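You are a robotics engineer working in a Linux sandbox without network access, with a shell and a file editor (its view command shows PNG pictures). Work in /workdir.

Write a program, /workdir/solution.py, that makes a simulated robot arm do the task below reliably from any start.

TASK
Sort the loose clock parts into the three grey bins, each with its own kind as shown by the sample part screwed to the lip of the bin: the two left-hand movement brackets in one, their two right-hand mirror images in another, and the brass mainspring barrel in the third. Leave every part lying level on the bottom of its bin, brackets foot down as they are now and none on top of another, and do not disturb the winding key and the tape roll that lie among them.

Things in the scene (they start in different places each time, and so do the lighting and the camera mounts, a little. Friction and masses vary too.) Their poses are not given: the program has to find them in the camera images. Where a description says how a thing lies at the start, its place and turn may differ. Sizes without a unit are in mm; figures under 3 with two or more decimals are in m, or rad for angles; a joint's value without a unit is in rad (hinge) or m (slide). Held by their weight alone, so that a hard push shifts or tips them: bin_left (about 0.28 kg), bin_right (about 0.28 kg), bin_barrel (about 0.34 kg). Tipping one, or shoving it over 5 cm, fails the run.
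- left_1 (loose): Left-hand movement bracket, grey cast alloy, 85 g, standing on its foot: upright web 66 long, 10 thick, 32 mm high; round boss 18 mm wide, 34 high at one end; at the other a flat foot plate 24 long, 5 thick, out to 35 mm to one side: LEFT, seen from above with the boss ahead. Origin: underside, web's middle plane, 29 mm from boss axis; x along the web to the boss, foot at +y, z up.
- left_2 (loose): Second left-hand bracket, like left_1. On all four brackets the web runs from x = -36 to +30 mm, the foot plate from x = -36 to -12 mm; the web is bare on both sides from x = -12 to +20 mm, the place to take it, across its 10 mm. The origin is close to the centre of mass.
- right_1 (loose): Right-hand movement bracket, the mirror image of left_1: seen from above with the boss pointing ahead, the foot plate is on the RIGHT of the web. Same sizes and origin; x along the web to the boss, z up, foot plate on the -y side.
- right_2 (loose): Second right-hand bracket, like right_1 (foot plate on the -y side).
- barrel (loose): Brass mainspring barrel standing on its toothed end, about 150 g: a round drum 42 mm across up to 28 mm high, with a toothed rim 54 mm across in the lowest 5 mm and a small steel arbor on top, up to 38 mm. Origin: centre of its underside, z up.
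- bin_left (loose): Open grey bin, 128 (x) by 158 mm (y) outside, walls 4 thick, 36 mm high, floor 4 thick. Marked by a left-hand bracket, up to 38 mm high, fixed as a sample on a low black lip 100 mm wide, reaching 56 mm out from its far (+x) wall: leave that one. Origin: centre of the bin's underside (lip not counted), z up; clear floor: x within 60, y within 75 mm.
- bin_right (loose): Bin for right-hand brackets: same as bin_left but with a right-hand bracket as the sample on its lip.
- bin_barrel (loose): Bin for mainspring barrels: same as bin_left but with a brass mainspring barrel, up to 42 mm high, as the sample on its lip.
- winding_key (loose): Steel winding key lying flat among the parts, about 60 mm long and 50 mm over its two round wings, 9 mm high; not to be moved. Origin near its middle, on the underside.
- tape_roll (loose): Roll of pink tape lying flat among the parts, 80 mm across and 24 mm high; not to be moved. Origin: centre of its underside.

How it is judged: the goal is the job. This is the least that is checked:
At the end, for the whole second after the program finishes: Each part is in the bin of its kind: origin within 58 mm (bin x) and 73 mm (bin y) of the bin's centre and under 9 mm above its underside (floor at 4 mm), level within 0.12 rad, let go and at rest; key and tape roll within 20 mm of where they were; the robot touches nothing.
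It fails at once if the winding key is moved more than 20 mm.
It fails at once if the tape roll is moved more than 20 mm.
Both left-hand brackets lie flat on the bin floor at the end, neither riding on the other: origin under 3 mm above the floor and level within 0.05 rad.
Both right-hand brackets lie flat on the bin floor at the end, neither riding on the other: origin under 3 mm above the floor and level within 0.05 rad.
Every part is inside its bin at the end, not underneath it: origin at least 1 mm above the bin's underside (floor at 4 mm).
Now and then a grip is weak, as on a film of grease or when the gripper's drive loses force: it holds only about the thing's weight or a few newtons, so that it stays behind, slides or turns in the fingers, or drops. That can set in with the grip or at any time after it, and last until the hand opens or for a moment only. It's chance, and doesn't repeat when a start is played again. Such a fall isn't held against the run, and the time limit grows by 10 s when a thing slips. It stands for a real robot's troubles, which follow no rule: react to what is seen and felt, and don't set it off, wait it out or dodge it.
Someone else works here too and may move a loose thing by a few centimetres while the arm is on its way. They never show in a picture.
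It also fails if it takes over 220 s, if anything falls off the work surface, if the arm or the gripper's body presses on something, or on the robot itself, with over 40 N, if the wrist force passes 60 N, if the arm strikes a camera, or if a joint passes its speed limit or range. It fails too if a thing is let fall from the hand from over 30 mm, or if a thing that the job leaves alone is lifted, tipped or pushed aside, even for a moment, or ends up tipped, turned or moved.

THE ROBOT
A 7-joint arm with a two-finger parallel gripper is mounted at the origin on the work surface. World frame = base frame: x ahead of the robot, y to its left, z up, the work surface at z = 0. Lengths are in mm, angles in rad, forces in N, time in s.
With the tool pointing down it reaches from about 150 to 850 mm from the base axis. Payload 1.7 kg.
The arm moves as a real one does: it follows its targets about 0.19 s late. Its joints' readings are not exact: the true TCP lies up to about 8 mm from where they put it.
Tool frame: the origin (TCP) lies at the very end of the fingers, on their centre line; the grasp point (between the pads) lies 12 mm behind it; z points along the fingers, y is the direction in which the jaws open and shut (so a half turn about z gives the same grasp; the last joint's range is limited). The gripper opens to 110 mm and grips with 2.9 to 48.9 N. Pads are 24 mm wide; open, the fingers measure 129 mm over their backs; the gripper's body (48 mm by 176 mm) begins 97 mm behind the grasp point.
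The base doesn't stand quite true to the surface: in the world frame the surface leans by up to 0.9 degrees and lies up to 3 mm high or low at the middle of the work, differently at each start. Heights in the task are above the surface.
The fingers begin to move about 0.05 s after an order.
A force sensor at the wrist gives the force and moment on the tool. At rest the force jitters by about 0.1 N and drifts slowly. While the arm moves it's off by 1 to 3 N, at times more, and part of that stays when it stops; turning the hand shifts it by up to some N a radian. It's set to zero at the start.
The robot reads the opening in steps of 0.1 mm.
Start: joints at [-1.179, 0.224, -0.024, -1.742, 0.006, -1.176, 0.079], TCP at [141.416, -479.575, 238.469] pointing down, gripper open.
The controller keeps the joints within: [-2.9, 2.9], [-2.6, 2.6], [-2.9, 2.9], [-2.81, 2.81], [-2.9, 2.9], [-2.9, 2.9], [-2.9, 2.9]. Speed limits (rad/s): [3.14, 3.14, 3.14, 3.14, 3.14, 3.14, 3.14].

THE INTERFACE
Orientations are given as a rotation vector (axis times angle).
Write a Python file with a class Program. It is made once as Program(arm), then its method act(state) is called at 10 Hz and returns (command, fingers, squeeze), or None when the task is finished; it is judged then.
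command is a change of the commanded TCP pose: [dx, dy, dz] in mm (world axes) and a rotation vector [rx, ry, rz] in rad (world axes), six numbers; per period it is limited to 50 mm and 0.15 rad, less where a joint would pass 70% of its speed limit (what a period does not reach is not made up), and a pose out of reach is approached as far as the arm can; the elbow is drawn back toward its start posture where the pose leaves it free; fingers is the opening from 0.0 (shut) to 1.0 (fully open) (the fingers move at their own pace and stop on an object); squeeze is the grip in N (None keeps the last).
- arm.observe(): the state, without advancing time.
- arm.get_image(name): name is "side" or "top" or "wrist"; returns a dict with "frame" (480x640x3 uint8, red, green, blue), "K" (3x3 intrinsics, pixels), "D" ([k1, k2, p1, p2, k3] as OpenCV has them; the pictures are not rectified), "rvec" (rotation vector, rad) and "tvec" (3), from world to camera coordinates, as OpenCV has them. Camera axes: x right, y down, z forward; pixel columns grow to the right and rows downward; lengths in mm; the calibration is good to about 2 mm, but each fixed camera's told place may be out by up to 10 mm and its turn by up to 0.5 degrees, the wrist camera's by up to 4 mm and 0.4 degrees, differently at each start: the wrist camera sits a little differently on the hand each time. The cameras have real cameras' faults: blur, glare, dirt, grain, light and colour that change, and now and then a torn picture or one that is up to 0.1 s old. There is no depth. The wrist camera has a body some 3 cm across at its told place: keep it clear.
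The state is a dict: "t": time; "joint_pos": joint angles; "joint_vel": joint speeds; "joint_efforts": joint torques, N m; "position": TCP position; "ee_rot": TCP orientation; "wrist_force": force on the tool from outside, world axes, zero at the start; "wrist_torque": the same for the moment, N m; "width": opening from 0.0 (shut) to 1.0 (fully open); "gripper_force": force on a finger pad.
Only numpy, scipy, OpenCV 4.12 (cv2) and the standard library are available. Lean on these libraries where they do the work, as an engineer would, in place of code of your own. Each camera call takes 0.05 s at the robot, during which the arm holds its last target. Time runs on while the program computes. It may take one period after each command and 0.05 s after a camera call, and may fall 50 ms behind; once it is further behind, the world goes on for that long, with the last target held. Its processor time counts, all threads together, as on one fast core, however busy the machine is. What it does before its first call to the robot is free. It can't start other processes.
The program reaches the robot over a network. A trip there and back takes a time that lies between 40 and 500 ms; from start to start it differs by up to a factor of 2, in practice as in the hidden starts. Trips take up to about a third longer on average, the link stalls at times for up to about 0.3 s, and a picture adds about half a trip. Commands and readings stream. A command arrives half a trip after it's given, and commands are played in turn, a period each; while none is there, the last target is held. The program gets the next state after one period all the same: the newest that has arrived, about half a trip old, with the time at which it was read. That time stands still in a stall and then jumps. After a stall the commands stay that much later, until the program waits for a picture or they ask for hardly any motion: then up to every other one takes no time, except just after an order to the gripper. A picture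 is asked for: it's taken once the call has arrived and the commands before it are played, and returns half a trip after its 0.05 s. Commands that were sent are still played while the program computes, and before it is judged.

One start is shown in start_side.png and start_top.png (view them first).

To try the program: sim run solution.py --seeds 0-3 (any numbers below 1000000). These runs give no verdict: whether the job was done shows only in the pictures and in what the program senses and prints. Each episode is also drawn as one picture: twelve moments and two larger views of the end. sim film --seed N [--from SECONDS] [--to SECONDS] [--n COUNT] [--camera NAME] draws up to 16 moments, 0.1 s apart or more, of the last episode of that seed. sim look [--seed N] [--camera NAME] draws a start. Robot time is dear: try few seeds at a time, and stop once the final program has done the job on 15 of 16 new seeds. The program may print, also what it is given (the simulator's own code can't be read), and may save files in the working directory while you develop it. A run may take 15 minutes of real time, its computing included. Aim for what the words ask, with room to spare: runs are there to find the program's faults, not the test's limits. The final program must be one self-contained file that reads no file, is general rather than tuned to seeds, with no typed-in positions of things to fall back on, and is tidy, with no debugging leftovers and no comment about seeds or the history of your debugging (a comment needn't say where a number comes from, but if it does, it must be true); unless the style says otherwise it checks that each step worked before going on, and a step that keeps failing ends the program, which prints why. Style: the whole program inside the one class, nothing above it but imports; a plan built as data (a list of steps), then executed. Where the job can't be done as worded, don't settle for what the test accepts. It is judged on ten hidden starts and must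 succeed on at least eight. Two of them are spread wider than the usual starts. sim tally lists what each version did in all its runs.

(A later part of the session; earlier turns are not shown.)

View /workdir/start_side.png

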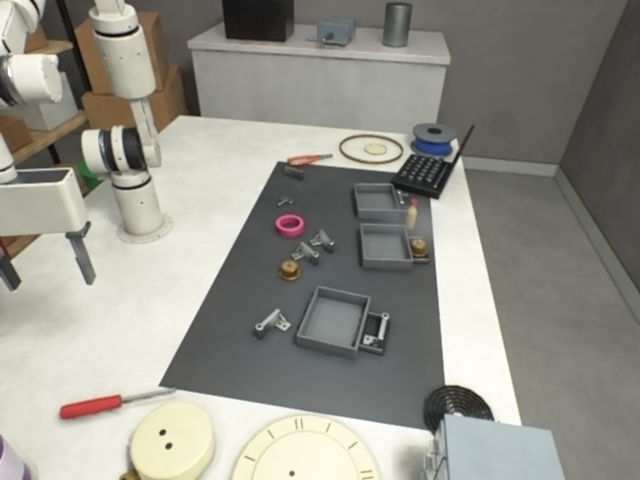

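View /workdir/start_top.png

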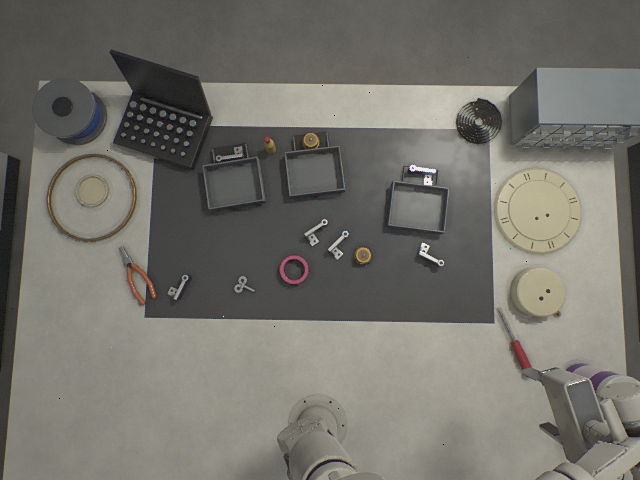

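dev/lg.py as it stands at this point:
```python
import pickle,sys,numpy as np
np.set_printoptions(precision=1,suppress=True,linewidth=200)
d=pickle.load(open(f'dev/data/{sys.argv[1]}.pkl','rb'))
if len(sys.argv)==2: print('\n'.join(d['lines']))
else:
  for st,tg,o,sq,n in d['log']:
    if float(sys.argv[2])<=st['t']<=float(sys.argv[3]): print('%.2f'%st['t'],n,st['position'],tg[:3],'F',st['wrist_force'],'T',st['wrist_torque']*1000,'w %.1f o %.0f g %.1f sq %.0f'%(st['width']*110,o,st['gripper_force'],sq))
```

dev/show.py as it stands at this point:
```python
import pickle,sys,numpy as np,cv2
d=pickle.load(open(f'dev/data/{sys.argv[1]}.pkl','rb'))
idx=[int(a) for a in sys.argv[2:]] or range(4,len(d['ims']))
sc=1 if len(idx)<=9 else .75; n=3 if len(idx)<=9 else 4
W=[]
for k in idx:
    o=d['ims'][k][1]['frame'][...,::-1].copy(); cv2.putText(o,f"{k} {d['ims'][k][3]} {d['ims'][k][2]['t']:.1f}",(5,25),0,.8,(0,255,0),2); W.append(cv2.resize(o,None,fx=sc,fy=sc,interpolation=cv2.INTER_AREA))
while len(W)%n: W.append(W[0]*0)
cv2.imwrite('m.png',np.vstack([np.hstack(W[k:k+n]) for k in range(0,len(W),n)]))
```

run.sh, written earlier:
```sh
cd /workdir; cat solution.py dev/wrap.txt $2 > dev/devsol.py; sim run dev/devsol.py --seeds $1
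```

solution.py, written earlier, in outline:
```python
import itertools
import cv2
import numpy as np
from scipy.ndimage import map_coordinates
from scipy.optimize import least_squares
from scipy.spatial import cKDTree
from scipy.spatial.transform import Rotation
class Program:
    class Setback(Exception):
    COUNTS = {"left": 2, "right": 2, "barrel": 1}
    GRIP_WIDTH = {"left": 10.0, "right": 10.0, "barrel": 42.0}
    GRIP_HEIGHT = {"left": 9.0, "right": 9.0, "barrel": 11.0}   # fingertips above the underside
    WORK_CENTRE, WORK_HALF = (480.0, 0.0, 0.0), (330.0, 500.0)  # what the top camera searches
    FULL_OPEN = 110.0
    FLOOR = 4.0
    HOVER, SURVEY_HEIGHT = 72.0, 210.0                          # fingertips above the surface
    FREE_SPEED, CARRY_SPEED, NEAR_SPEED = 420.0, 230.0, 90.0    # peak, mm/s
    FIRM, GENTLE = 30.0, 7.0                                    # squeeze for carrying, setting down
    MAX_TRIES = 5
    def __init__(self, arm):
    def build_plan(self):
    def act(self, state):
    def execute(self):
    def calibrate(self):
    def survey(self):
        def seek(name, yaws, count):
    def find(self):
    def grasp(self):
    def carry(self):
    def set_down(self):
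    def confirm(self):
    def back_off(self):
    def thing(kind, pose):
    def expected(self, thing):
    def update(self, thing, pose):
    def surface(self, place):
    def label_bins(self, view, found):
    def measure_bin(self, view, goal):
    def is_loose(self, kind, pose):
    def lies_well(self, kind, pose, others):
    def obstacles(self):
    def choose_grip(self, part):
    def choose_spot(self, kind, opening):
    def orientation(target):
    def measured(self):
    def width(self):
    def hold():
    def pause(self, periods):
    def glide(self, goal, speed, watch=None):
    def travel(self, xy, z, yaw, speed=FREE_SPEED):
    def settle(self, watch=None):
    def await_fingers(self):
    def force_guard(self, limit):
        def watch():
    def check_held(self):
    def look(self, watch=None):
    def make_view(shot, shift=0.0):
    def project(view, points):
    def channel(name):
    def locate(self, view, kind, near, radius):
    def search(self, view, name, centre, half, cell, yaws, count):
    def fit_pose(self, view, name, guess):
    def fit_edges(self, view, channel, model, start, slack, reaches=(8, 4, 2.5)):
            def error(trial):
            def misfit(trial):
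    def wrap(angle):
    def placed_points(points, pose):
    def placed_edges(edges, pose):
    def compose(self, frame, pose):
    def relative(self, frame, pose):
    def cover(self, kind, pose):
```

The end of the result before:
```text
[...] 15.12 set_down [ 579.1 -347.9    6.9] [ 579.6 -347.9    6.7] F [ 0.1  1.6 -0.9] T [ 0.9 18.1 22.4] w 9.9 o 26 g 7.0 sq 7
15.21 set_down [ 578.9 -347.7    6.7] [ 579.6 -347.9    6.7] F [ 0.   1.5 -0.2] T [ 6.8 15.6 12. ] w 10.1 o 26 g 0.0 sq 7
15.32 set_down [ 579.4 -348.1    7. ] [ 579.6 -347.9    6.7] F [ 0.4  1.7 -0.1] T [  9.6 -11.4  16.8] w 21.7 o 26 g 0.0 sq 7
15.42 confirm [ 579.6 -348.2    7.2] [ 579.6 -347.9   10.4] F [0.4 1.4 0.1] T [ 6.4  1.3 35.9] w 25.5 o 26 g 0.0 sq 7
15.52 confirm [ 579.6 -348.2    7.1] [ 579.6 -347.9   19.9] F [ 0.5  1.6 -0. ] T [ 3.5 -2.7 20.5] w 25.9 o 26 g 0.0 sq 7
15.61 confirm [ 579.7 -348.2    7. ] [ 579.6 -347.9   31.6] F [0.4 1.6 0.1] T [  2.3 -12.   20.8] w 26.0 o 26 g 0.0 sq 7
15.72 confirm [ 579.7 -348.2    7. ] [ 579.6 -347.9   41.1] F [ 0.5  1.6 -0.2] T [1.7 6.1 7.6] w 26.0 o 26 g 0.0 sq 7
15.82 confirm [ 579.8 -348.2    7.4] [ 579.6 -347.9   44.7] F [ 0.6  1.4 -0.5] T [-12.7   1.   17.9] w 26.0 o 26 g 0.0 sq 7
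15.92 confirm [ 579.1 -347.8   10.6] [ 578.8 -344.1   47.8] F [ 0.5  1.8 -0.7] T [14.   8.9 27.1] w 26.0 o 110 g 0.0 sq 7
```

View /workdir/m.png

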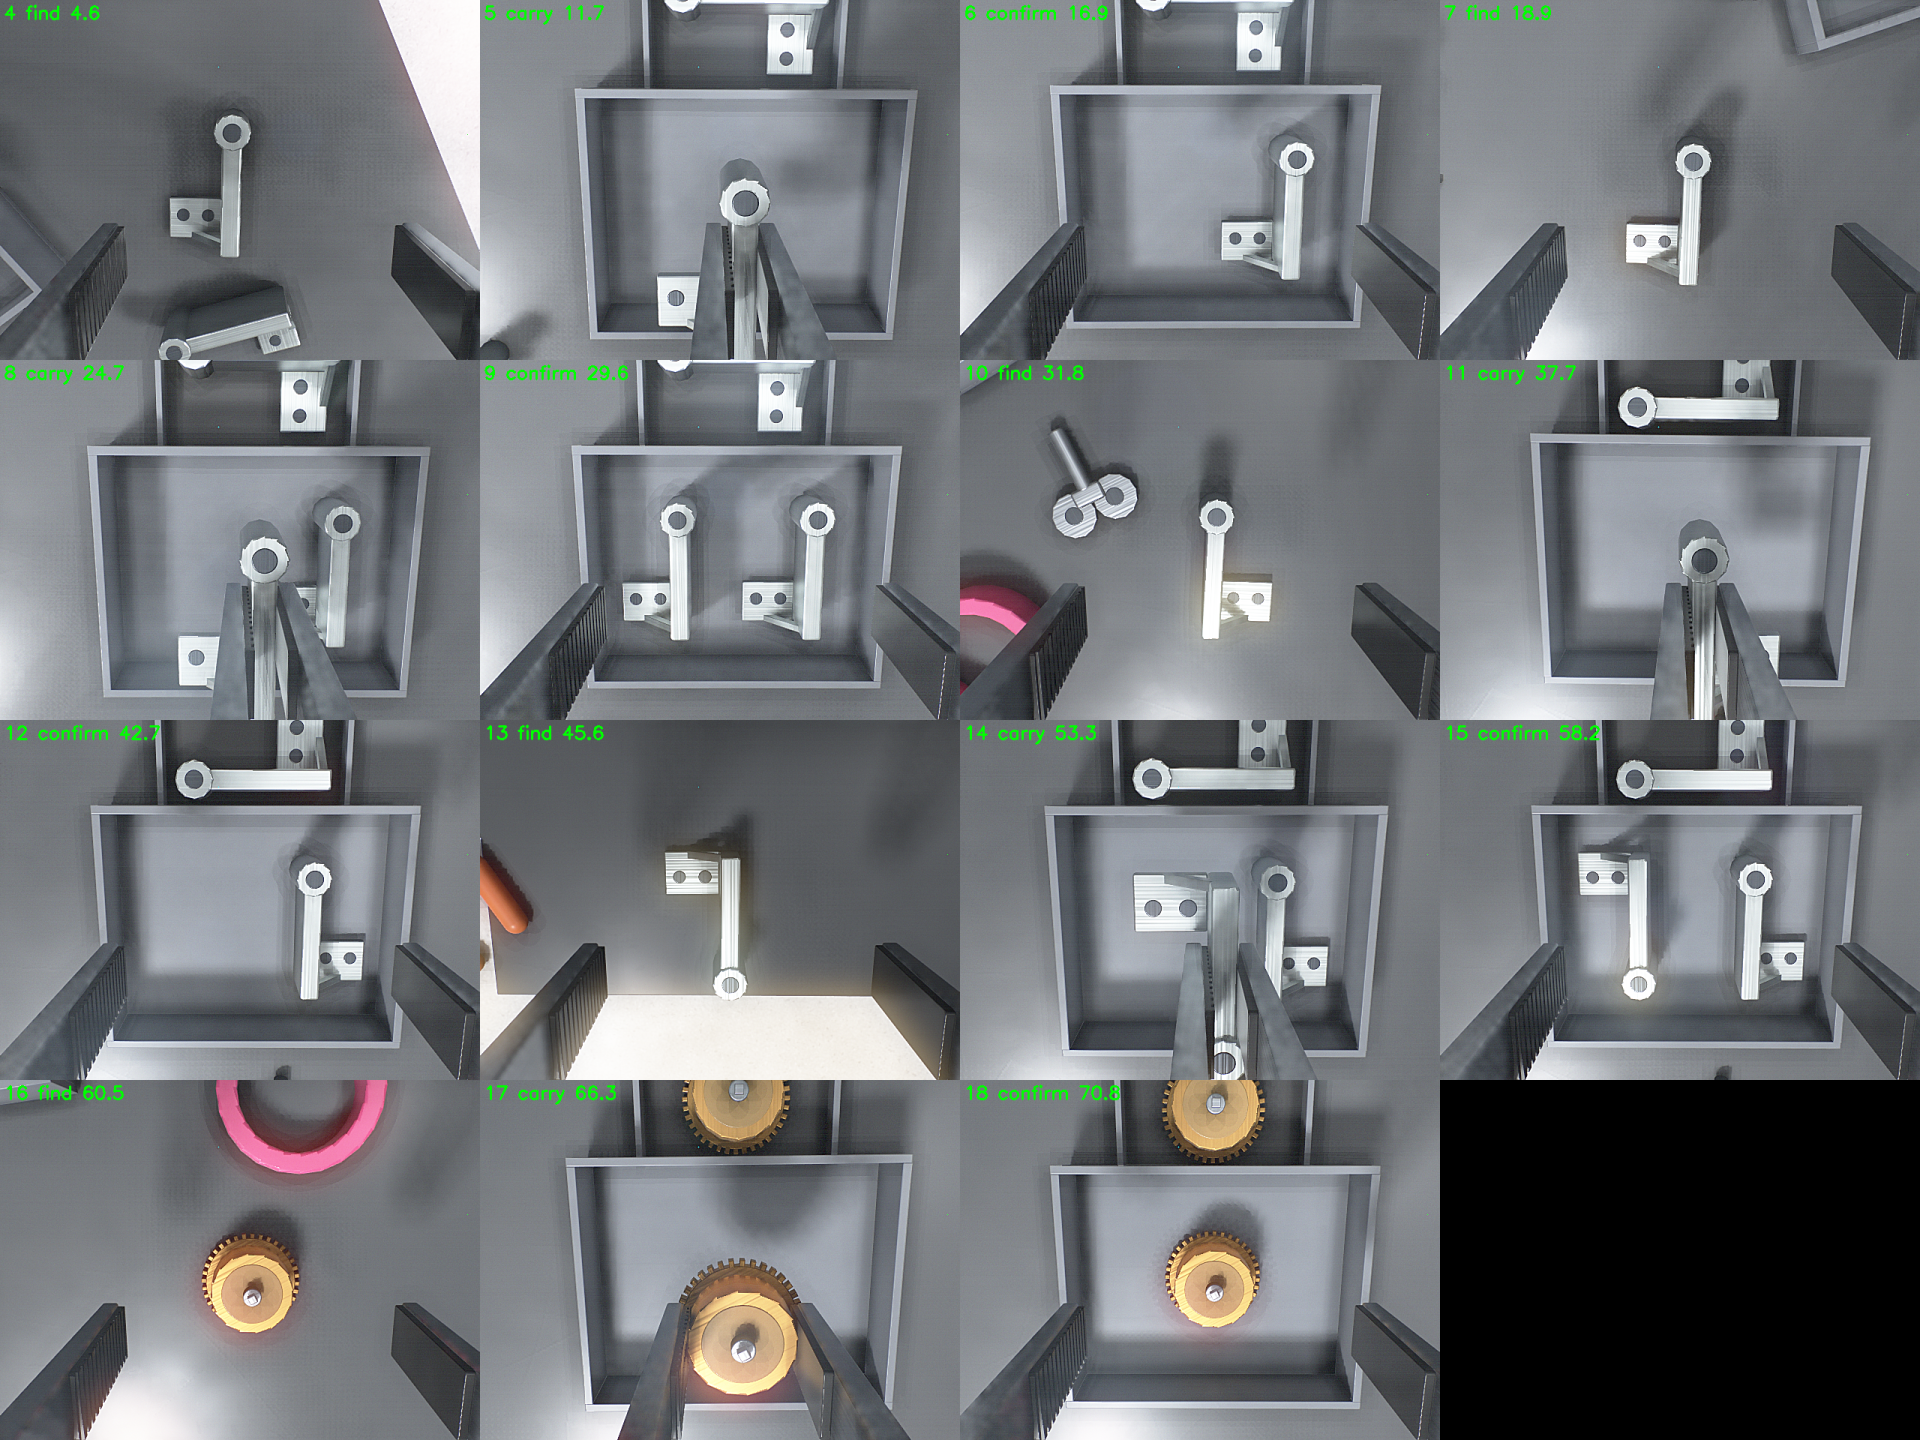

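```bash
cd /workdir; cat > dev/grip.py <<'E'
import pickle,sys,numpy as np
for tag in sys.argv[1:]:
    d=pickle.load(open(f'dev/data/{tag}.pkl','rb')); print(tag,'shift',d['shift'].round(1))
    L=d['log']; on=False
    for i,(st,tg,o,sq,n) in enumerate(L):
        w=n in('carry','set_down') and all(l[2]==0 and l[3]==sq for l in L[max(0,i-8):i+1]) and st['gripper_force']<.8*sq
        if w and not on: print('   weak at %.1f'%st['t'],n,'g=%.1f'%st['gripper_force'],'w=%.1f'%(st['width']*110),st['position'].round())
        on=w
E
bash dev/run.sh 2-6
```

```text
seed 2: ran (87.08 s, 1.06 s of it while the program computed)
  peaks (forces smoothed over 0.04 s; joint_speed as a share of its limit): {'wrist_N': 15.01, 'joint_speed': 0.56}; upsets: ['left_1 was moved 19 mm at 25.7 s']
  printed:
    tag r1508126
    42.1 moved? left True [19.32 -9.9   0.98  0.02]
    85.5 s: all parts are in their bins
    {'left': [[-1.1, 28.5, -0.6, -0.0], [-1.5, -41.6, -1.3, -0.0]], 'right': [[-0.5, 41.0, -0.5, -0.0], [-2.1, -30.0, -2.8, -0.0]], 'barrel': [[-0.0, -0.3, -1.0, 0.1]]}
seed 3: ran (90.13 s, 1.17 s of it while the program computed)
  peaks (forces smoothed over 0.04 s; joint_speed as a share of its limit): {'wrist_N': 14.67, 'joint_speed': 0.28}; upsets: ['left_1 was moved 25 mm at 11.3 s']
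  printed:
    tag r1508125
    26.6 moved? left True [-10.88  21.44  -1.19   0.01]
    88.5 s: all parts are in their bins
    {'left': [[-0.6, 29.2, -1.7, -0.0], [-2.0, -42.0, -2.4, -0.0]], 'right': [[-0.9, -29.7, -2.7, -0.0], [-1.5, 41.3, -3.0, 0.0]], 'barrel': [[-0.2, 0.1, -1.0, -0.0]]}
seed 4: ran (81.75 s, 0.85 s of it while the program computed)
  peaks (forces smoothed over 0.04 s; joint_speed as a share of its limit): {'wrist_N': 10.75, 'joint_speed': 0.35}
  printed:
    tag r1508134
    80.2 s: all parts are in their bins
    {'left': [[1.3, -29.2, -2.0, -3.1], [1.9, 41.5, -0.3, -3.1]], 'right': [[1.2, -42.0, -1.8, -3.1], [-1.1, 41.1, -1.6, -0.0]], 'barrel': [[0.9, 0.4, 0.0, 0.0]]}
seed 5: ran (137.56 s, 0.92 s of it while the program computed)
  peaks (forces smoothed over 0.04 s; joint_speed as a share of its limit): {'wrist_N': 18.7, 'joint_speed': 0.54}
  printed:
    tag r1508125
    25.3 s: confirm failed: the right part does not lie properly in its bin
    88.1 s: find failed: the barrel part is not where it was last seen
    100.0 s: find failed: the barrel part is not where it was last seen
    112.1 s: find failed: the barrel part is not where it was last seen
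    124.0 s: find failed: the barrel part is not where it was last seen
    136.0 s: find failed: the barrel part is not where it was last seen
    Giving up after 5 tries: the barrel part is not where it was last seen
    {'left': [[-0.3, 28.5, 1.0, -0.0], [1.8, -29.8, -2.1, 3.1]], 'right': [[-0.2, 40.5, -1.4, -0.0], [-1.5, -29.1, -2.2, -0.0]], 'barrel': []}
seed 6: ran (87.34 s, 1.02 s of it while the program computed)
  peaks (forces smoothed over 0.04 s; joint_speed as a share of its limit): {'wrist_N': 12.88, 'joint_speed': 0.31}
  printed:
    tag r1519416
    85.8 s: all parts are in their bins
    {'left': [[-0.8, -41.1, -1.8, 0.0], [-2.5, 29.9, -1.7, 0.0]], 'right': [[-1.1, -29.0, -1.1, -0.0], [-0.9, 41.0, -1.3, -0.0]], 'barrel': [[1.3, -1.0, -2.0, -0.1]]}
seed 2 drawn, picture: /workdir/pics/film_7_2.png
seed 3 drawn, picture: /workdir/pics/film_7_3.png
seed 4 drawn, picture: /workdir/pics/film_7_4.png
seed 5 drawn, picture: /workdir/pics/film_7_5.png
seed 6 drawn, picture: /workdir/pics/film_7_6.png
5 run
```

```bash
cd /workdir; sed -i "s/s.tag='r%07d'%(int(time.time()\*100)%10\*\*7)/s.tag='r'+os.urandom(3).hex()/" dev/wrap.txt; ls -la dev/data; python3 dev/grip.py r1508126 r1508125 r1508134 r1519416; python3 dev/lg.py r1508125 | head -120; python3 dev/show.py r1508125 4 5 6 7 8 9 20 21 22
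```

View /workdir/m.png

```text
total 131484
drwxr-xr-x 2 agent agent     4096 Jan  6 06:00 .
drwxr-xr-x 3 agent agent     4096 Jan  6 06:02 ..
-rw-r--r-- 1 agent agent 20526719 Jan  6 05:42 probe_41796.pkl
-rw-r--r-- 1 agent agent 17916838 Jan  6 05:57 r1495696.pkl
-rw-r--r-- 1 agent agent 40382713 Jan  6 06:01 r1508125.pkl
-rw-r--r-- 1 agent agent 17985061 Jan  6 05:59 r1508126.pkl
-rw-r--r-- 1 agent agent 17973327 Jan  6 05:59 r1508134.pkl
-rw-r--r-- 1 agent agent 19831028 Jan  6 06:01 r1519416.pkl
r1508126 shift [-0.   3.6  0.1]
   weak at 30.0 carry g=22.5 w=9.8 [484. -62.   3.]
r1508125 shift [ 0.4 -2.2 -0. ]
   weak at 47.3 carry g=11.3 w=9.9 [513.  53.   2.]
r1508134 shift [-0.4 -0.8  2.1]
r1519416 shift [ 0.5  1.6 -3.7]
   weak at 24.2 carry g=18.1 w=9.9 [530. 151.   9.]
0.0 STEP calibrate None w=110.0 [ 141.36 -479.24  238.22   -1.28    0.  ]
0.0    fit 0 66 0.98 [ 0.23 -2.16 -0.48]
0.4 STEP survey None w=110.0 [ 141.36 -479.24  238.22   -1.28    0.  ]
2.6 STEP find None w=110.0 [ 141.36 -479.24  238.22   -1.28    0.  ]
5.2    fit 4 119 0.83 [ 458.55 -422.81   -8.65   -2.15]
5.2 STEP grasp right w=110.0 [ 460.   -414.     72.     -2.14    0.  ]
7.8 STEP carry right w=9.8 [ 457.45 -424.48    0.35   -2.15    0.  ]
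14.4    fit 5 224 0.75 [520.12 277.69  -8.61  -0.19]
14.4 STEP set_down right w=9.8 [518.55 279.19  63.35  -0.18   0.  ]
20.2 STEP confirm right w=25.4 [515.54 249.04   3.39  -0.19   0.  ]
24.8    fit 6 224 0.64 [516.8  285.82  -8.58  -0.21]
24.8    fit 6 119 0.83 [512.72 255.07   0.77  -0.21]
24.8    fit 6 119 0.39 [580.91 319.84  -6.76  -0.71]
24.8    fit 6 119 0.35 [464.03 256.28   5.06   1.47]
25.3    fit 7 224 0.65 [516.62 285.82  -8.86  -0.21]
25.3    fit 7 119 0.87 [512.61 255.1    0.82  -0.21]
25.3    fit 7 119 0.39 [579.88 318.65  -7.94  -0.65]
25.3    fit 7 119 0.4 [463.12 255.37   3.26   1.49]
25.3 SETBACK the right part does not lie properly in its bin
25.3 STEP find right w=110.0 [520.12 277.69  73.39  -0.19   0.  ]
26.7    fit 8 119 0.8 [512.75 255.3    0.89  -0.21]
26.7    fit 8 119 0.39 [520.56 227.91  -6.4    2.86]
26.7    fit 8 119 0.43 [568.7  251.54  -8.09  -3.06]
26.7 STEP grasp right w=110.0 [513.58 249.42  67.39  -0.19   0.  ]
29.4 STEP carry right w=9.8 [514.71 254.89   9.89  -0.21   0.  ]
31.6    fit 9 224 0.62 [522.41 289.71  -8.27  -0.21]
31.6 STEP set_down right w=9.8 [516.62 285.82  63.14  -0.21   0.  ]
37.4 STEP confirm right w=25.2 [517.37 261.13   3.73  -0.21   0.  ]
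42.0    fit 10 224 0.67 [518.45 291.89  -8.55  -0.22]
42.0    fit 10 119 0.84 [515.99 265.85   0.95  -0.22]
42.0    fit 10 119 0.36 [583.07 325.11  -7.34  -0.72]
42.0    fit 10 119 0.39 [474.96 264.92 -15.82   1.26]
42.5    fit 11 224 0.87 [523.75 293.91  -0.76  -0.22]
42.5    fit 11 119 0.85 [515.9  265.87   0.95  -0.23]
42.5    fit 11 119 0.36 [582.38 324.33  -5.88  -0.69]
42.5 STEP find right w=110.0 [522.41 289.71  73.73  -0.21   0.  ]
44.5    fit 12 119 0.87 [511.23  51.76  -6.66   0.6 ]
44.5 STEP grasp right w=110.0 [511.34  48.44  63.38   0.56   0.  ]
47.2 STEP carry right w=9.9 [512.89  52.88   2.34   0.6    0.  ]
50.7    fit 13 224 0.86 [523.92 293.89  -0.66  -0.22]
50.7 STEP set_down right w=9.9 [523.75 293.91  71.24  -0.22   0.  ]
53.9 STEP confirm right w=25.3 [533.87 333.68  11.34  -0.22   0.  ]
56.0    fit 14 224 0.87 [523.74 293.93  -0.71  -0.22]
56.0    fit 14 119 0.86 [532.41 333.45   1.85  -0.23]
56.0    fit 14 119 0.85 [515.94 265.89   1.05  -0.22]
56.0    fit 14 119 0.43 [583.16 325.29  -0.85  -0.75]
56.0 STEP find right w=110.0 [523.92 293.89  81.34  -0.22   0.  ]
58.4    fit 15 119 0.83 [462.29 -71.99  -7.47  -2.43]
58.4 STEP grasp left w=110.0 [463.23 -72.81  63.92   0.7    0.  ]
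61.1 STEP carry left w=9.8 [460.77 -73.29   1.53   0.71   0.  ]
64.6    fit 16 224 0.9 [701.8  -17.39  -5.53  -0.1 ]
64.6 STEP set_down left w=9.8 [698.89 -18.4   64.24  -0.09   0.  ]
67.5 STEP confirm left w=25.3 [698.04 -46.16   6.47  -0.1    0.  ]
69.5    fit 17 224 1.0 [701.56 -17.37  -5.54  -0.09]
69.5    fit 17 119 0.89 [700.67 -47.13  -3.29   3.05]
69.5    fit 17 119 0.4 [668.   -17.03 -12.76  -1.6 ]
69.5 STEP find left w=110.0 [701.8  -17.39  76.47  -0.1    0.  ]
72.1    fit 18 119 0.84 [ 440.25 -294.56  -10.77    1.07]
72.1 STEP grasp left w=110.0 [ 441.23 -293.99   63.83    1.06    0.  ]
74.8 STEP carry left w=9.8 [ 441.21 -292.8    -1.77    1.07    0.  ]
79.2    fit 19 224 0.94 [701.79 -17.38  -5.57  -0.09]
79.2 STEP set_down left w=9.8 [701.56 -17.37  66.46  -0.09   0.  ]
82.2 STEP confirm left w=25.3 [705.54  11.39   6.43  -0.09   0.  ]
84.2    fit 20 224 1.0 [701.71 -17.31  -5.33  -0.09]
84.2    fit 20 119 0.87 [704.11  11.07  -0.33  -0.1 ]
84.2    fit 20 119 0.86 [700.7  -47.13  -3.39   3.05]
84.2    fit 20 119 0.52 [670.45 -16.12  -6.86  -1.6 ]
84.2 STEP find left w=110.0 [701.79 -17.38  76.43  -0.09   0.  ]
88.1    fit 22 79 0.38 [797.94 187.46  -4.29  -0.  ]
88.1 SETBACK the barrel part is not where it was last seen
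88.1 STEP find barrel w=110.0 [794.89 187.73 205.69  -0.02   0.  ]
100.0 SETBACK the barrel part is not where it was last seen
100.0 STEP find barrel w=110.0 [794.89 187.73 205.69  -1.27   0.  ]
112.1 SETBACK the barrel part is not where it was last seen
112.1 STEP find barrel w=110.0 [794.89 187.73 205.69  -1.27   0.  ]
124.0 SETBACK the barrel part is not where it was last seen
124.0 STEP find barrel w=110.0 [794.89 187.73 205.69  -1.27   0.  ]
136.0 SETBACK the barrel part is not where it was last seen
```

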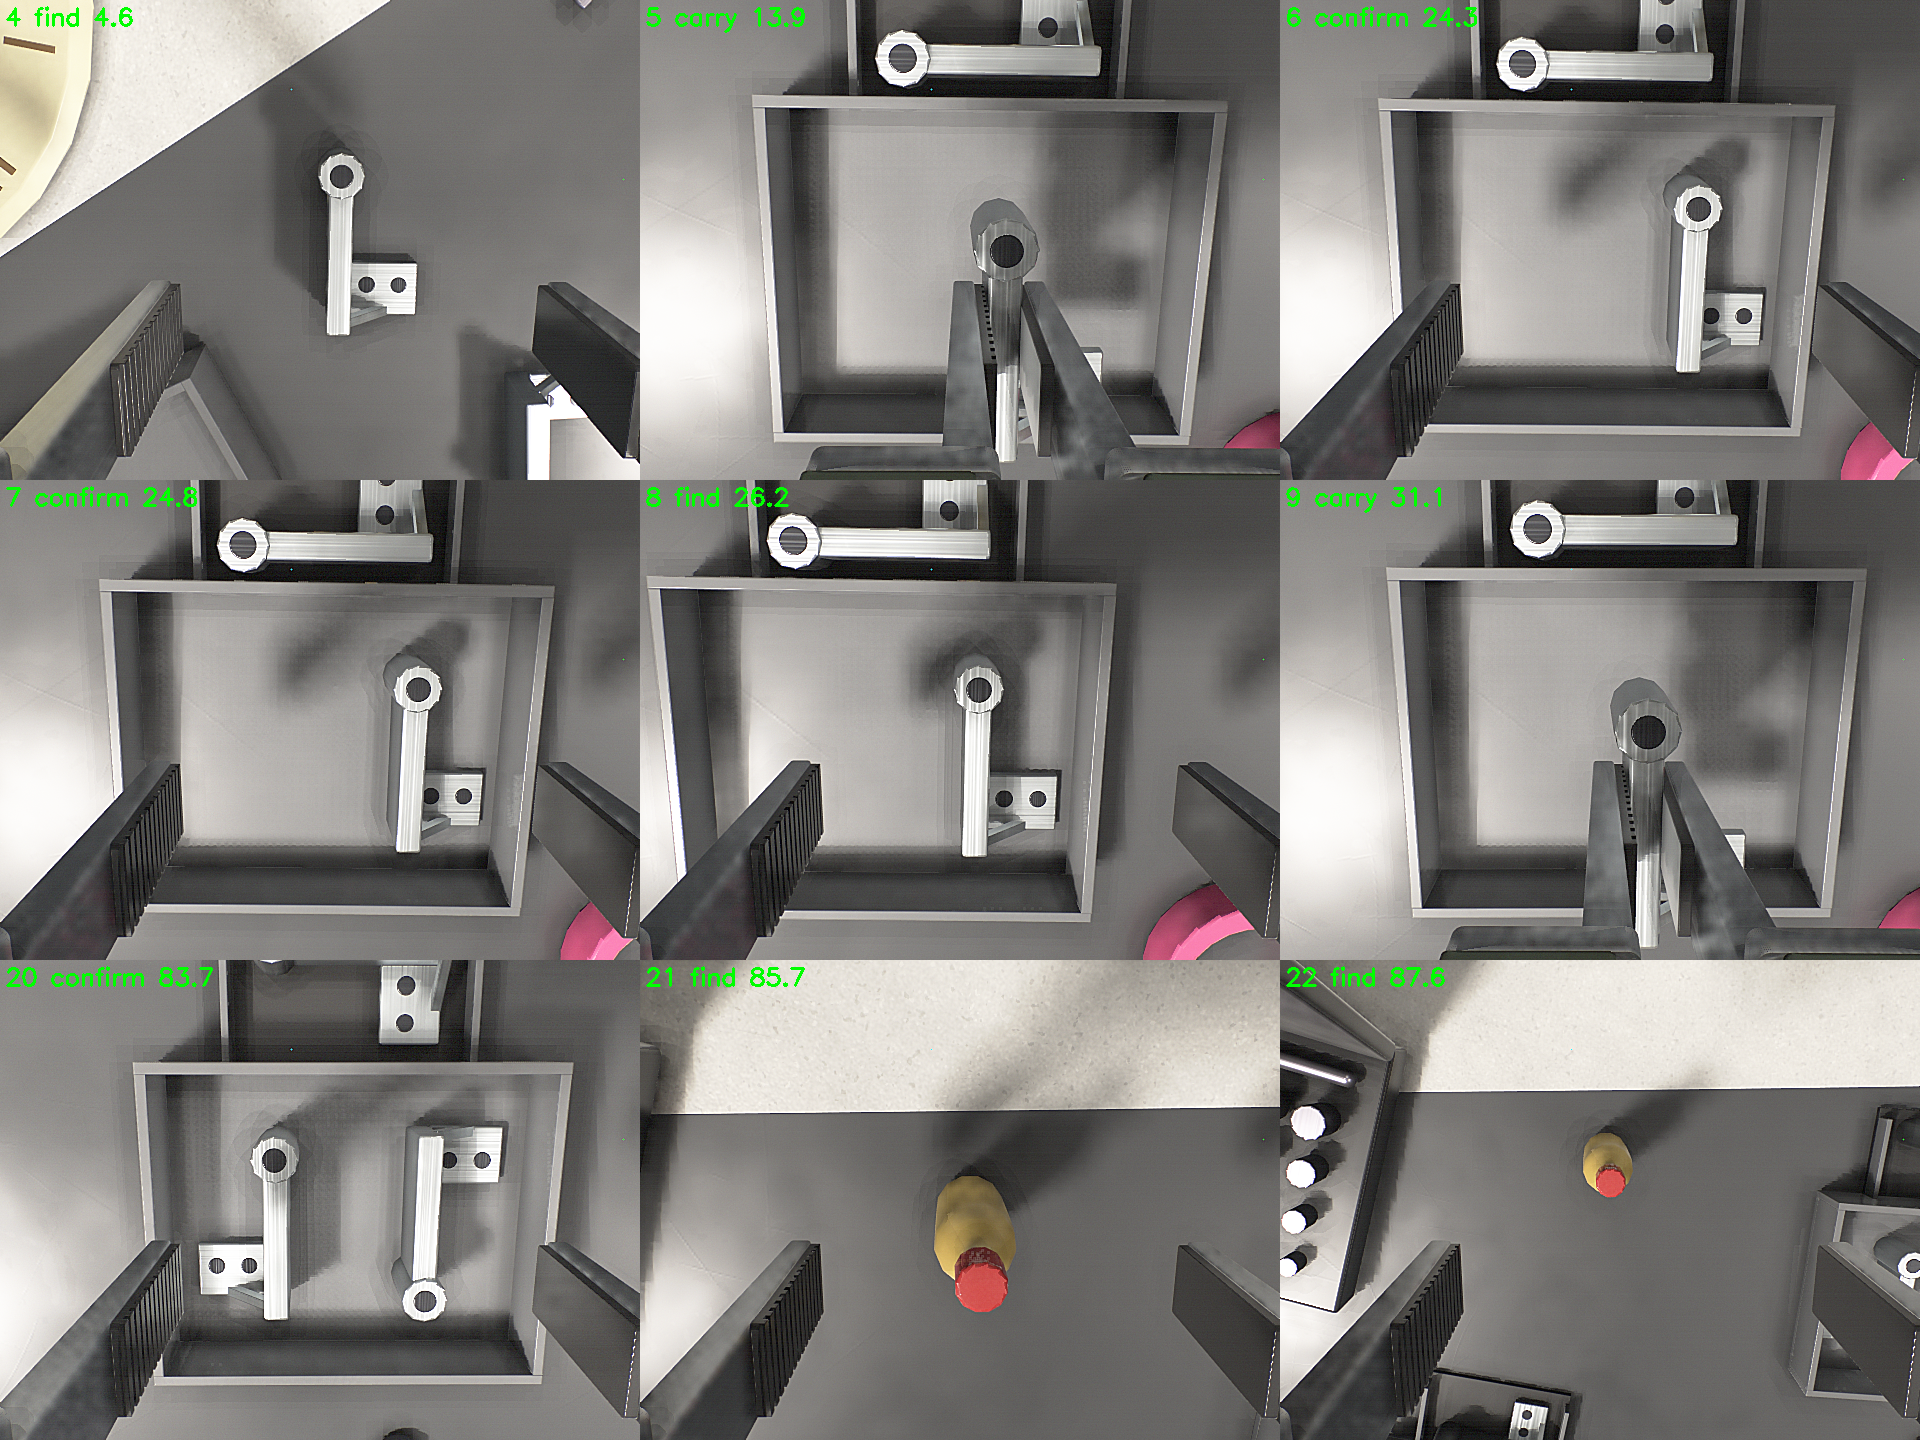

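```bash
cd /workdir; cat > dev/t4.py <<'E'
import pickle,sys,numpy as np,cv2,glob,time
sys.path.insert(0,'.'); from solution import Program
np.set_printoptions(precision=2,suppress=True,linewidth=200)
log,im=pickle.load(open(glob.glob('dev/data/probe*')[0],'rb'))
p=Program(None)
base=p.shapes['barrel']
for n in list(range(1,7))+list(range(8,28)):
    sh=dict(im[0][1]); sh['frame']=cv2.imread(f'pics/look_{n}.png')[...,::-1].copy()
    v=p.make_view(sh); s=f'{n:2d}'; br=v['brass']
    for k in (0,.3,.6,1.2):
        v['brass']=br+k*v['grey']
        s+=str(np.array([a for a,b in p.search(v,'barrel',np.array([480,0,0.]),(330,500),2.,[0],4)]))
    print(s)
E
python3 dev/t4.py
cat > dev/t5.py <<'E'
import pickle,sys,numpy as np,cv2,glob,time,re
sys.path.insert(0,'.'); from solution import Program
from scipy.ndimage import map_coordinates
np.set_printoptions(precision=2,suppress=True,linewidth=200)
p=Program(None); R=[]; RB=[]
def resid(v,ch,edges):
    st=np.arange(-1.5,1.51,.05); n=np.c_[-edges[:,4],edges[:,3],0*edges[:,0]]
    pr=np.array([map_coordinates(v[ch],p.project(v,edges[:,:3]+s*n).T[::-1],order=1) for s in st]).T
    r=pr[:,12:]-pr[:,:-12]; o=st[6:-6][r.argmax(1)]; o[r.max(1)<8]=np.nan; return o
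for f in glob.glob('dev/data/r*.pkl'):
    d=pickle.load(open(f,'rb')); binz={}
    for l in d['lines']:
        m=re.match(r'\S+\s+fit (\d+) (\d+) (\S+) \[(.*)\]',l)
        if not m: continue
        k,n,q,ps=int(m[1]),int(m[2]),float(m[3]),np.array(m[4].split(),float)
        if d['ims'][k][3]!='confirm' or q<.72: continue
        v=p.make_view(d['ims'][k][1],d['shift'])
        if n==224: binz[k]=ps[2]; RB.append(resid(v,'grey',p.placed_edges(p.shapes['bin'],p.fit_pose(v,'bin',ps)[1])))
        if n==119 and k in binz:
            ps[2]=binz[k]+4
            q,kind,ps=max(((lambda r:(r[0],kd,r[1]))(p.fit_edges(v,'grey',lambda x:p.placed_edges(p.shapes[kd],x),ps,np.array([30,30,.001,1]))) for kd in('left','right')),key=lambda a:a[0])
            R.append(resid(v,'grey',p.placed_edges(p.shapes[kind],ps)))
R=np.array(R); print(R.shape)
for e,m,s,c in zip(p.shapes['left'],np.nanmedian(R,0),np.nanstd(R,0),np.isfinite(R).mean(0)): print(e[:3],'%.2f %.2f %.2f'%(m,s,c))
print(np.nanmedian(np.array(RB),0))
E
python3 dev/t5.py
```

```text
 1[0.97 0.97 0.65 0.63][0.98 0.96 0.63 0.55][0.98 0.96 0.59 0.55][0.96 0.93 0.59 0.54]
 2[0.86 0.73 0.57 0.57][0.91 0.8  0.62 0.57][0.92 0.82 0.63 0.56][0.92 0.79 0.62 0.56]
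 3[0.95 0.94 0.56 0.52][0.97 0.96 0.58 0.55][0.97 0.96 0.59 0.59][0.96 0.95 0.61 0.6 ]
 4[0.95 0.95 0.63 0.57][0.96 0.94 0.59 0.57][0.96 0.92 0.56 0.55][0.92 0.87 0.55 0.54]
 5[0.9  0.66 0.6  0.55][0.95 0.79 0.63 0.53][0.96 0.91 0.59 0.54][0.96 0.94 0.55 0.54]
 6[0.82 0.76 0.54 0.54][0.88 0.81 0.51 0.48][0.91 0.84 0.49 0.48][0.9  0.85 0.49 0.48]
 8[0.9  0.77 0.64 0.53][0.92 0.9  0.65 0.54][0.93 0.91 0.62 0.57][0.94 0.88 0.57 0.55]
 9[0.97 0.93 0.63 0.61][0.97 0.93 0.63 0.61][0.96 0.91 0.62 0.58][0.92 0.76 0.55 0.54]
10[0.87 0.85 0.55 0.52][0.91 0.91 0.55 0.49][0.92 0.92 0.54 0.51][0.92 0.92 0.53 0.52]
11[0.92 0.91 0.69 0.65][0.97 0.94 0.72 0.59][0.97 0.95 0.72 0.58][0.96 0.95 0.68 0.6 ]
12[0.96 0.96 0.62 0.59][0.97 0.95 0.64 0.54][0.96 0.96 0.64 0.54][0.95 0.95 0.61 0.55]
13[0.96 0.96 0.69 0.64][0.97 0.96 0.67 0.66][0.97 0.91 0.67 0.61][0.94 0.86 0.65 0.56]
14[0.93 0.91 0.59 0.48][0.93 0.87 0.61 0.52][0.91 0.76 0.6  0.51][0.88 0.69 0.57 0.52]
15[0.96 0.93 0.58 0.48][0.96 0.95 0.55 0.51][0.96 0.95 0.55 0.52][0.95 0.9  0.58 0.52]
16[0.96 0.93 0.65 0.58][0.96 0.95 0.61 0.58][0.95 0.92 0.63 0.55][0.92 0.82 0.61 0.53]
17[0.92 0.77 0.63 0.53][0.94 0.84 0.58 0.56][0.93 0.83 0.56 0.53][0.89 0.77 0.55 0.52]
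18[0.94 0.92 0.7  0.58][0.97 0.95 0.71 0.54][0.98 0.95 0.71 0.54][0.97 0.93 0.65 0.59]
19[0.97 0.95 0.65 0.58][0.97 0.96 0.54 0.49][0.98 0.95 0.56 0.46][0.97 0.95 0.54 0.51]
20[0.95 0.92 0.62 0.62][0.97 0.96 0.63 0.57][0.97 0.97 0.63 0.6 ][0.97 0.92 0.58 0.55]
21[0.96 0.85 0.63 0.62][0.97 0.94 0.6  0.59][0.96 0.9  0.58 0.55][0.91 0.81 0.54 0.52]
22[0.95 0.92 0.62 0.53][0.97 0.93 0.57 0.53][0.97 0.94 0.59 0.55][0.96 0.95 0.61 0.54]
23[0.91 0.83 0.58 0.51][0.94 0.86 0.64 0.49][0.94 0.84 0.58 0.57][0.91 0.73 0.63 0.55]
24[0.97 0.95 0.6  0.57][0.97 0.96 0.63 0.51][0.98 0.94 0.64 0.57][0.97 0.87 0.59 0.59]
25[0.97 0.94 0.69 0.58][0.96 0.94 0.72 0.59][0.94 0.94 0.72 0.61][0.93 0.89 0.66 0.63]
26[0.92 0.91 0.55 0.49][0.95 0.94 0.58 0.51][0.94 0.94 0.6  0.56][0.94 0.94 0.6  0.55]
27[0.94 0.91 0.54 0.49][0.97 0.96 0.52 0.49][0.98 0.97 0.6  0.53][0.97 0.97 0.63 0.55]
(30, 119)
[-35.5   3.3  32. ] 0.55 0.31 1.00
[-35.5   1.1  32. ] 0.53 0.31 1.00
[-35.5  -1.1  32. ] 0.45 0.31 1.00
[-35.5  -3.3  32. ] 0.45 0.37 1.00
[-34.24  -4.4   32.  ] 0.05 0.19 1.00
[-31.72  -4.4   32.  ] 0.03 0.21 1.00
[-29.19  -4.4   32.  ] 0.05 0.18 1.00
[-26.67  -4.4   32.  ] 0.08 0.18 1.00
[-24.15  -4.4   32.  ] 0.05 0.18 1.00
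[-21.62  -4.4   32.  ] 0.10 0.17 1.00
[-19.1  -4.4  32. ] 0.10 0.17 1.00
[-16.58  -4.4   32.  ] 0.08 0.15 1.00
[-14.06  -4.4   32.  ] 0.05 0.18 1.00
[-11.53  -4.4   32.  ] 0.10 0.21 1.00
[-9.01 -4.4  32.  ] 0.08 0.33 1.00
[-6.49 -4.4  32.  ] 0.08 0.33 1.00
[-3.97 -4.4  32.  ] 0.10 0.29 1.00
[-1.44 -4.4  32.  ] 0.15 0.18 1.00
[ 1.08 -4.4  32.  ] 0.13 0.21 1.00
[ 3.6 -4.4 32. ] 0.15 0.20 1.00
[ 6.12 -4.4  32.  ] 0.18 0.22 1.00
[ 8.65 -4.4  32.  ] 0.18 0.23 1.00
[11.17 -4.4  32.  ] 0.10 0.22 1.00
[13.69 -4.4  32.  ] 0.10 0.25 1.00
[16.22 -4.4  32.  ] 0.08 0.25 1.00
[18.74 -4.4  32.  ] 0.13 0.26 1.00
[18.77  4.4  32.  ] 0.05 0.29 1.00
[16.31  4.4  32.  ] 0.13 0.30 1.00
[13.85  4.4  32.  ] 0.10 0.31 1.00
[11.38  4.4  32.  ] 0.13 0.28 1.00
[ 8.92  4.4  32.  ] 0.08 0.28 1.00
[ 6.46  4.4  32.  ] 0.05 0.24 1.00
[ 4.   4.4 32. ] 0.10 0.22 1.00
[ 1.54  4.4  32.  ] 0.10 0.21 1.00
[-0.92  4.4  32.  ] -0.02 0.26 1.00
[-3.38  4.4  32.  ] 0.20 0.20 0.97
[-5.85  4.4  32.  ] 0.20 0.23 0.93
[-8.31  4.4  32.  ] 0.23 0.22 0.93
[-10.77   4.4   32.  ] 0.05 0.24 0.97
[23.23 -6.65 34.  ] 0.65 0.27 1.00
[24.89 -7.78 34.  ] 0.25 0.37 1.00
[26.76 -8.51 34.  ] 0.55 0.21 1.00
[28.74 -8.8  34.  ] 0.28 0.35 1.00
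[30.74 -8.63 34.  ] 0.40 0.21 1.00
[32.65 -8.01 34.  ] 0.35 0.30 1.00
[34.37 -6.97 34.  ] 0.30 0.28 1.00
[35.81 -5.57 34.  ] 0.38 0.22 1.00
[36.9  -3.88 34.  ] 0.23 0.33 1.00
[37.57 -1.99 34.  ] 0.30 0.28 1.00
[37.8  0.  34. ] 0.20 0.29 1.00
[37.57  1.99 34.  ] 0.35 0.21 1.00
[36.9   3.88 34.  ] 0.08 0.26 1.00
[35.81  5.57 34.  ] 0.45 0.24 1.00
[34.37  6.97 34.  ] 0.25 0.24 1.00
[32.65  8.01 34.  ] 0.43 0.31 1.00
[30.74  8.63 34.  ] 0.58 0.20 1.00
[28.74  8.8  34.  ] 0.40 0.39 1.00
[26.76  8.51 34.  ] 0.63 0.23 1.00
[24.89  7.78 34.  ] 0.38 0.30 1.00
[23.23  6.65 34.  ] 0.88 0.34 1.00
[24.52 -1.02 34.  ] -0.25 0.23 1.00
[25.4  -2.87 34.  ] -0.25 0.19 1.00
[27.   -4.14 34.  ] -0.25 0.22 1.00
[29.  -4.6 34. ] -0.02 0.31 1.00
[31.   -4.14 34.  ] 0.10 0.23 1.00
[32.6  -2.87 34.  ] 0.15 0.23 1.00
[33.48 -1.02 34.  ] 0.23 0.24 1.00
[33.48  1.02 34.  ] 0.20 0.22 1.00
[32.6   2.87 34.  ] 0.05 0.25 1.00
[31.    4.14 34.  ] -0.10 0.23 1.00
[29.   4.6 34. ] -0.10 0.20 1.00
[27.    4.14 34.  ] -0.35 0.24 1.00
[25.4   2.87 34.  ] -0.37 0.27 1.00
[24.52  1.02 34.  ] -0.32 0.26 1.00
[-12.3   11.23   5.  ] 0.05 0.24 1.00
[-12.3   13.71   5.  ] 0.08 0.22 1.00
[-12.3   16.18   5.  ] 0.13 0.23 1.00
[-12.3   18.64   5.  ] 0.08 0.21 1.00
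[-12.3   21.12   5.  ] 0.05 0.22 1.00
[-12.3   23.59   5.  ] 0.05 0.21 1.00
[-12.3   26.06   5.  ] 0.05 0.24 1.00
[-12.3   28.53   5.  ] -0.07 0.25 1.00
[-12.3  31.    5. ] -0.05 0.26 1.00
[-12.3   33.47   5.  ] -0.02 0.27 1.00
[-13.6  34.7   5. ] 0.20 0.16 1.00
[-16.2  34.7   5. ] 0.20 0.15 1.00
[-18.8  34.7   5. ] 0.20 0.14 1.00
[-21.4  34.7   5. ] 0.15 0.15 1.00
[-24.   34.7   5. ] 0.10 0.15 1.00
[-26.6  34.7   5. ] 0.10 0.17 1.00
[-29.2  34.7   5. ] 0.08 0.17 1.00
[-31.8  34.7   5. ] 0.10 0.20 1.00
[-34.4  34.7   5. ] 0.10 0.22 1.00
[-35.7   33.36   5.  ] 0.43 0.33 1.00
[-35.7   30.69   5.  ] 0.35 0.32 1.00
[-35.7   28.01   5.  ] 0.38 0.33 1.00
[-35.7   25.34   5.  ] 0.35 0.31 1.00
[-24.26  12.04   5.  ] 1.10 0.18 1.00
[-23.23  10.43   5.  ] 0.60 0.39 1.00
[-21.48   9.63   5.  ] 0.03 0.44 1.00
[-19.59   9.91   5.  ] -0.37 0.36 1.00
[-18.14  11.16   5.  ] -0.80 0.26 1.00
[-17.6  13.    5. ] -0.85 0.21 1.00
[-18.14  14.84   5.  ] -0.70 0.20 1.00
[-19.59  16.09   5.  ] -0.30 0.19 1.00
[-21.48  16.37   5.  ] 0.28 0.22 1.00
[-23.23  15.57   5.  ] 0.70 0.28 1.00
[-24.26  13.96   5.  ] 1.20 0.19 1.00
[-24.26  26.04   5.  ] 1.05 0.23 1.00
[-23.23  24.43   5.  ] 0.55 0.27 1.00
[-21.48  23.63   5.  ] 0.00 0.28 1.00
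[-19.59  23.91   5.  ] -0.37 0.19 1.00
[-18.14  25.16   5.  ] -0.72 0.20 1.00
[-17.6  27.    5. ] -0.77 0.26 1.00
[-18.14  28.84   5.  ] -0.67 0.22 1.00
[-19.59  30.09   5.  ] -0.30 0.24 1.00
[-21.48  30.37   5.  ] 0.28 0.26 1.00
[-23.23  29.57   5.  ] 0.78 0.31 1.00
[-24.26  27.96   5.  ] 1.15 0.23 1.00
[ 0.2   0.1   0.1   0.15  0.23  0.55  1.2    nan   nan   nan -0.4  -1.    0.25  0.2   0.28  0.18  0.25  0.28  0.3   0.33  0.43  0.4   0.5   0.45  0.4   0.63  0.05  0.05  0.03 -0.07 -0.05 -0.1  -0.1
 -0.05 -0.12 -0.1  -0.1  -0.1  -0.1  -0.1  -0.07 -0.12 -0.12 -0.12 -0.1  -0.1  -0.1  -0.1  -0.1  -0.12 -0.12 -0.07 -0.1  -0.1  -0.1  -0.07 -0.1  -0.1   0.35  0.38  0.3   0.33  0.3   0.3   0.25  0.28
  0.25  0.25  0.23  0.2   0.13  0.2  -0.1   1.2   1.    1.2  -0.1   0.1   0.25  0.05  0.    0.1   1.   -0.25 -0.1  -0.15 -0.12 -0.1  -0.15 -0.15 -0.1  -0.1  -0.15 -0.15 -0.1  -0.15 -0.1  -0.1  -0.1
 -0.1  -0.07 -0.07 -0.05 -0.07 -0.1  -0.1  -0.1  -0.07 -0.02  0.05  0.05  0.08  0.1   0.1   0.05  0.08 -0.02  0.    0.05  0.05  0.1   0.1   0.1   0.1   0.1   0.1   0.1   0.1   0.15  0.15  0.15  0.13
  0.13  0.15  0.15  0.18  0.2   0.2   0.2   0.2   0.23  0.2   0.2   0.2   0.18  0.13  0.13 -0.3  -0.15 -0.35  0.03 -0.25 -0.45 -0.55 -0.1  -0.52  0.15  0.05  0.    0.03 -0.02 -0.07 -0.05 -0.05 -0.05
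 -0.1  -0.1  -0.1  -0.2  -0.25  0.05  0.05  0.05  0.05  0.05  0.    0.05  0.05  0.05  0.    0.    0.    0.    0.    0.05  0.05  0.05  0.    0.05  0.05  0.05  0.05  0.05  0.08  0.05  0.05  0.03  0.05
  0.05  0.05 -0.5  -0.4  -0.42 -0.45 -0.32 -0.27 -0.27 -0.3  -0.25 -0.2  -0.2  -0.22 -0.2   1.2  -0.95   nan   nan   nan -0.6  -0.1  -0.05 -0.05  0.    0.  ]
/workdir/dev/t5.py:25: RuntimeWarning: All-NaN slice encountered
  print(np.nanmedian(np.array(RB),0))
```

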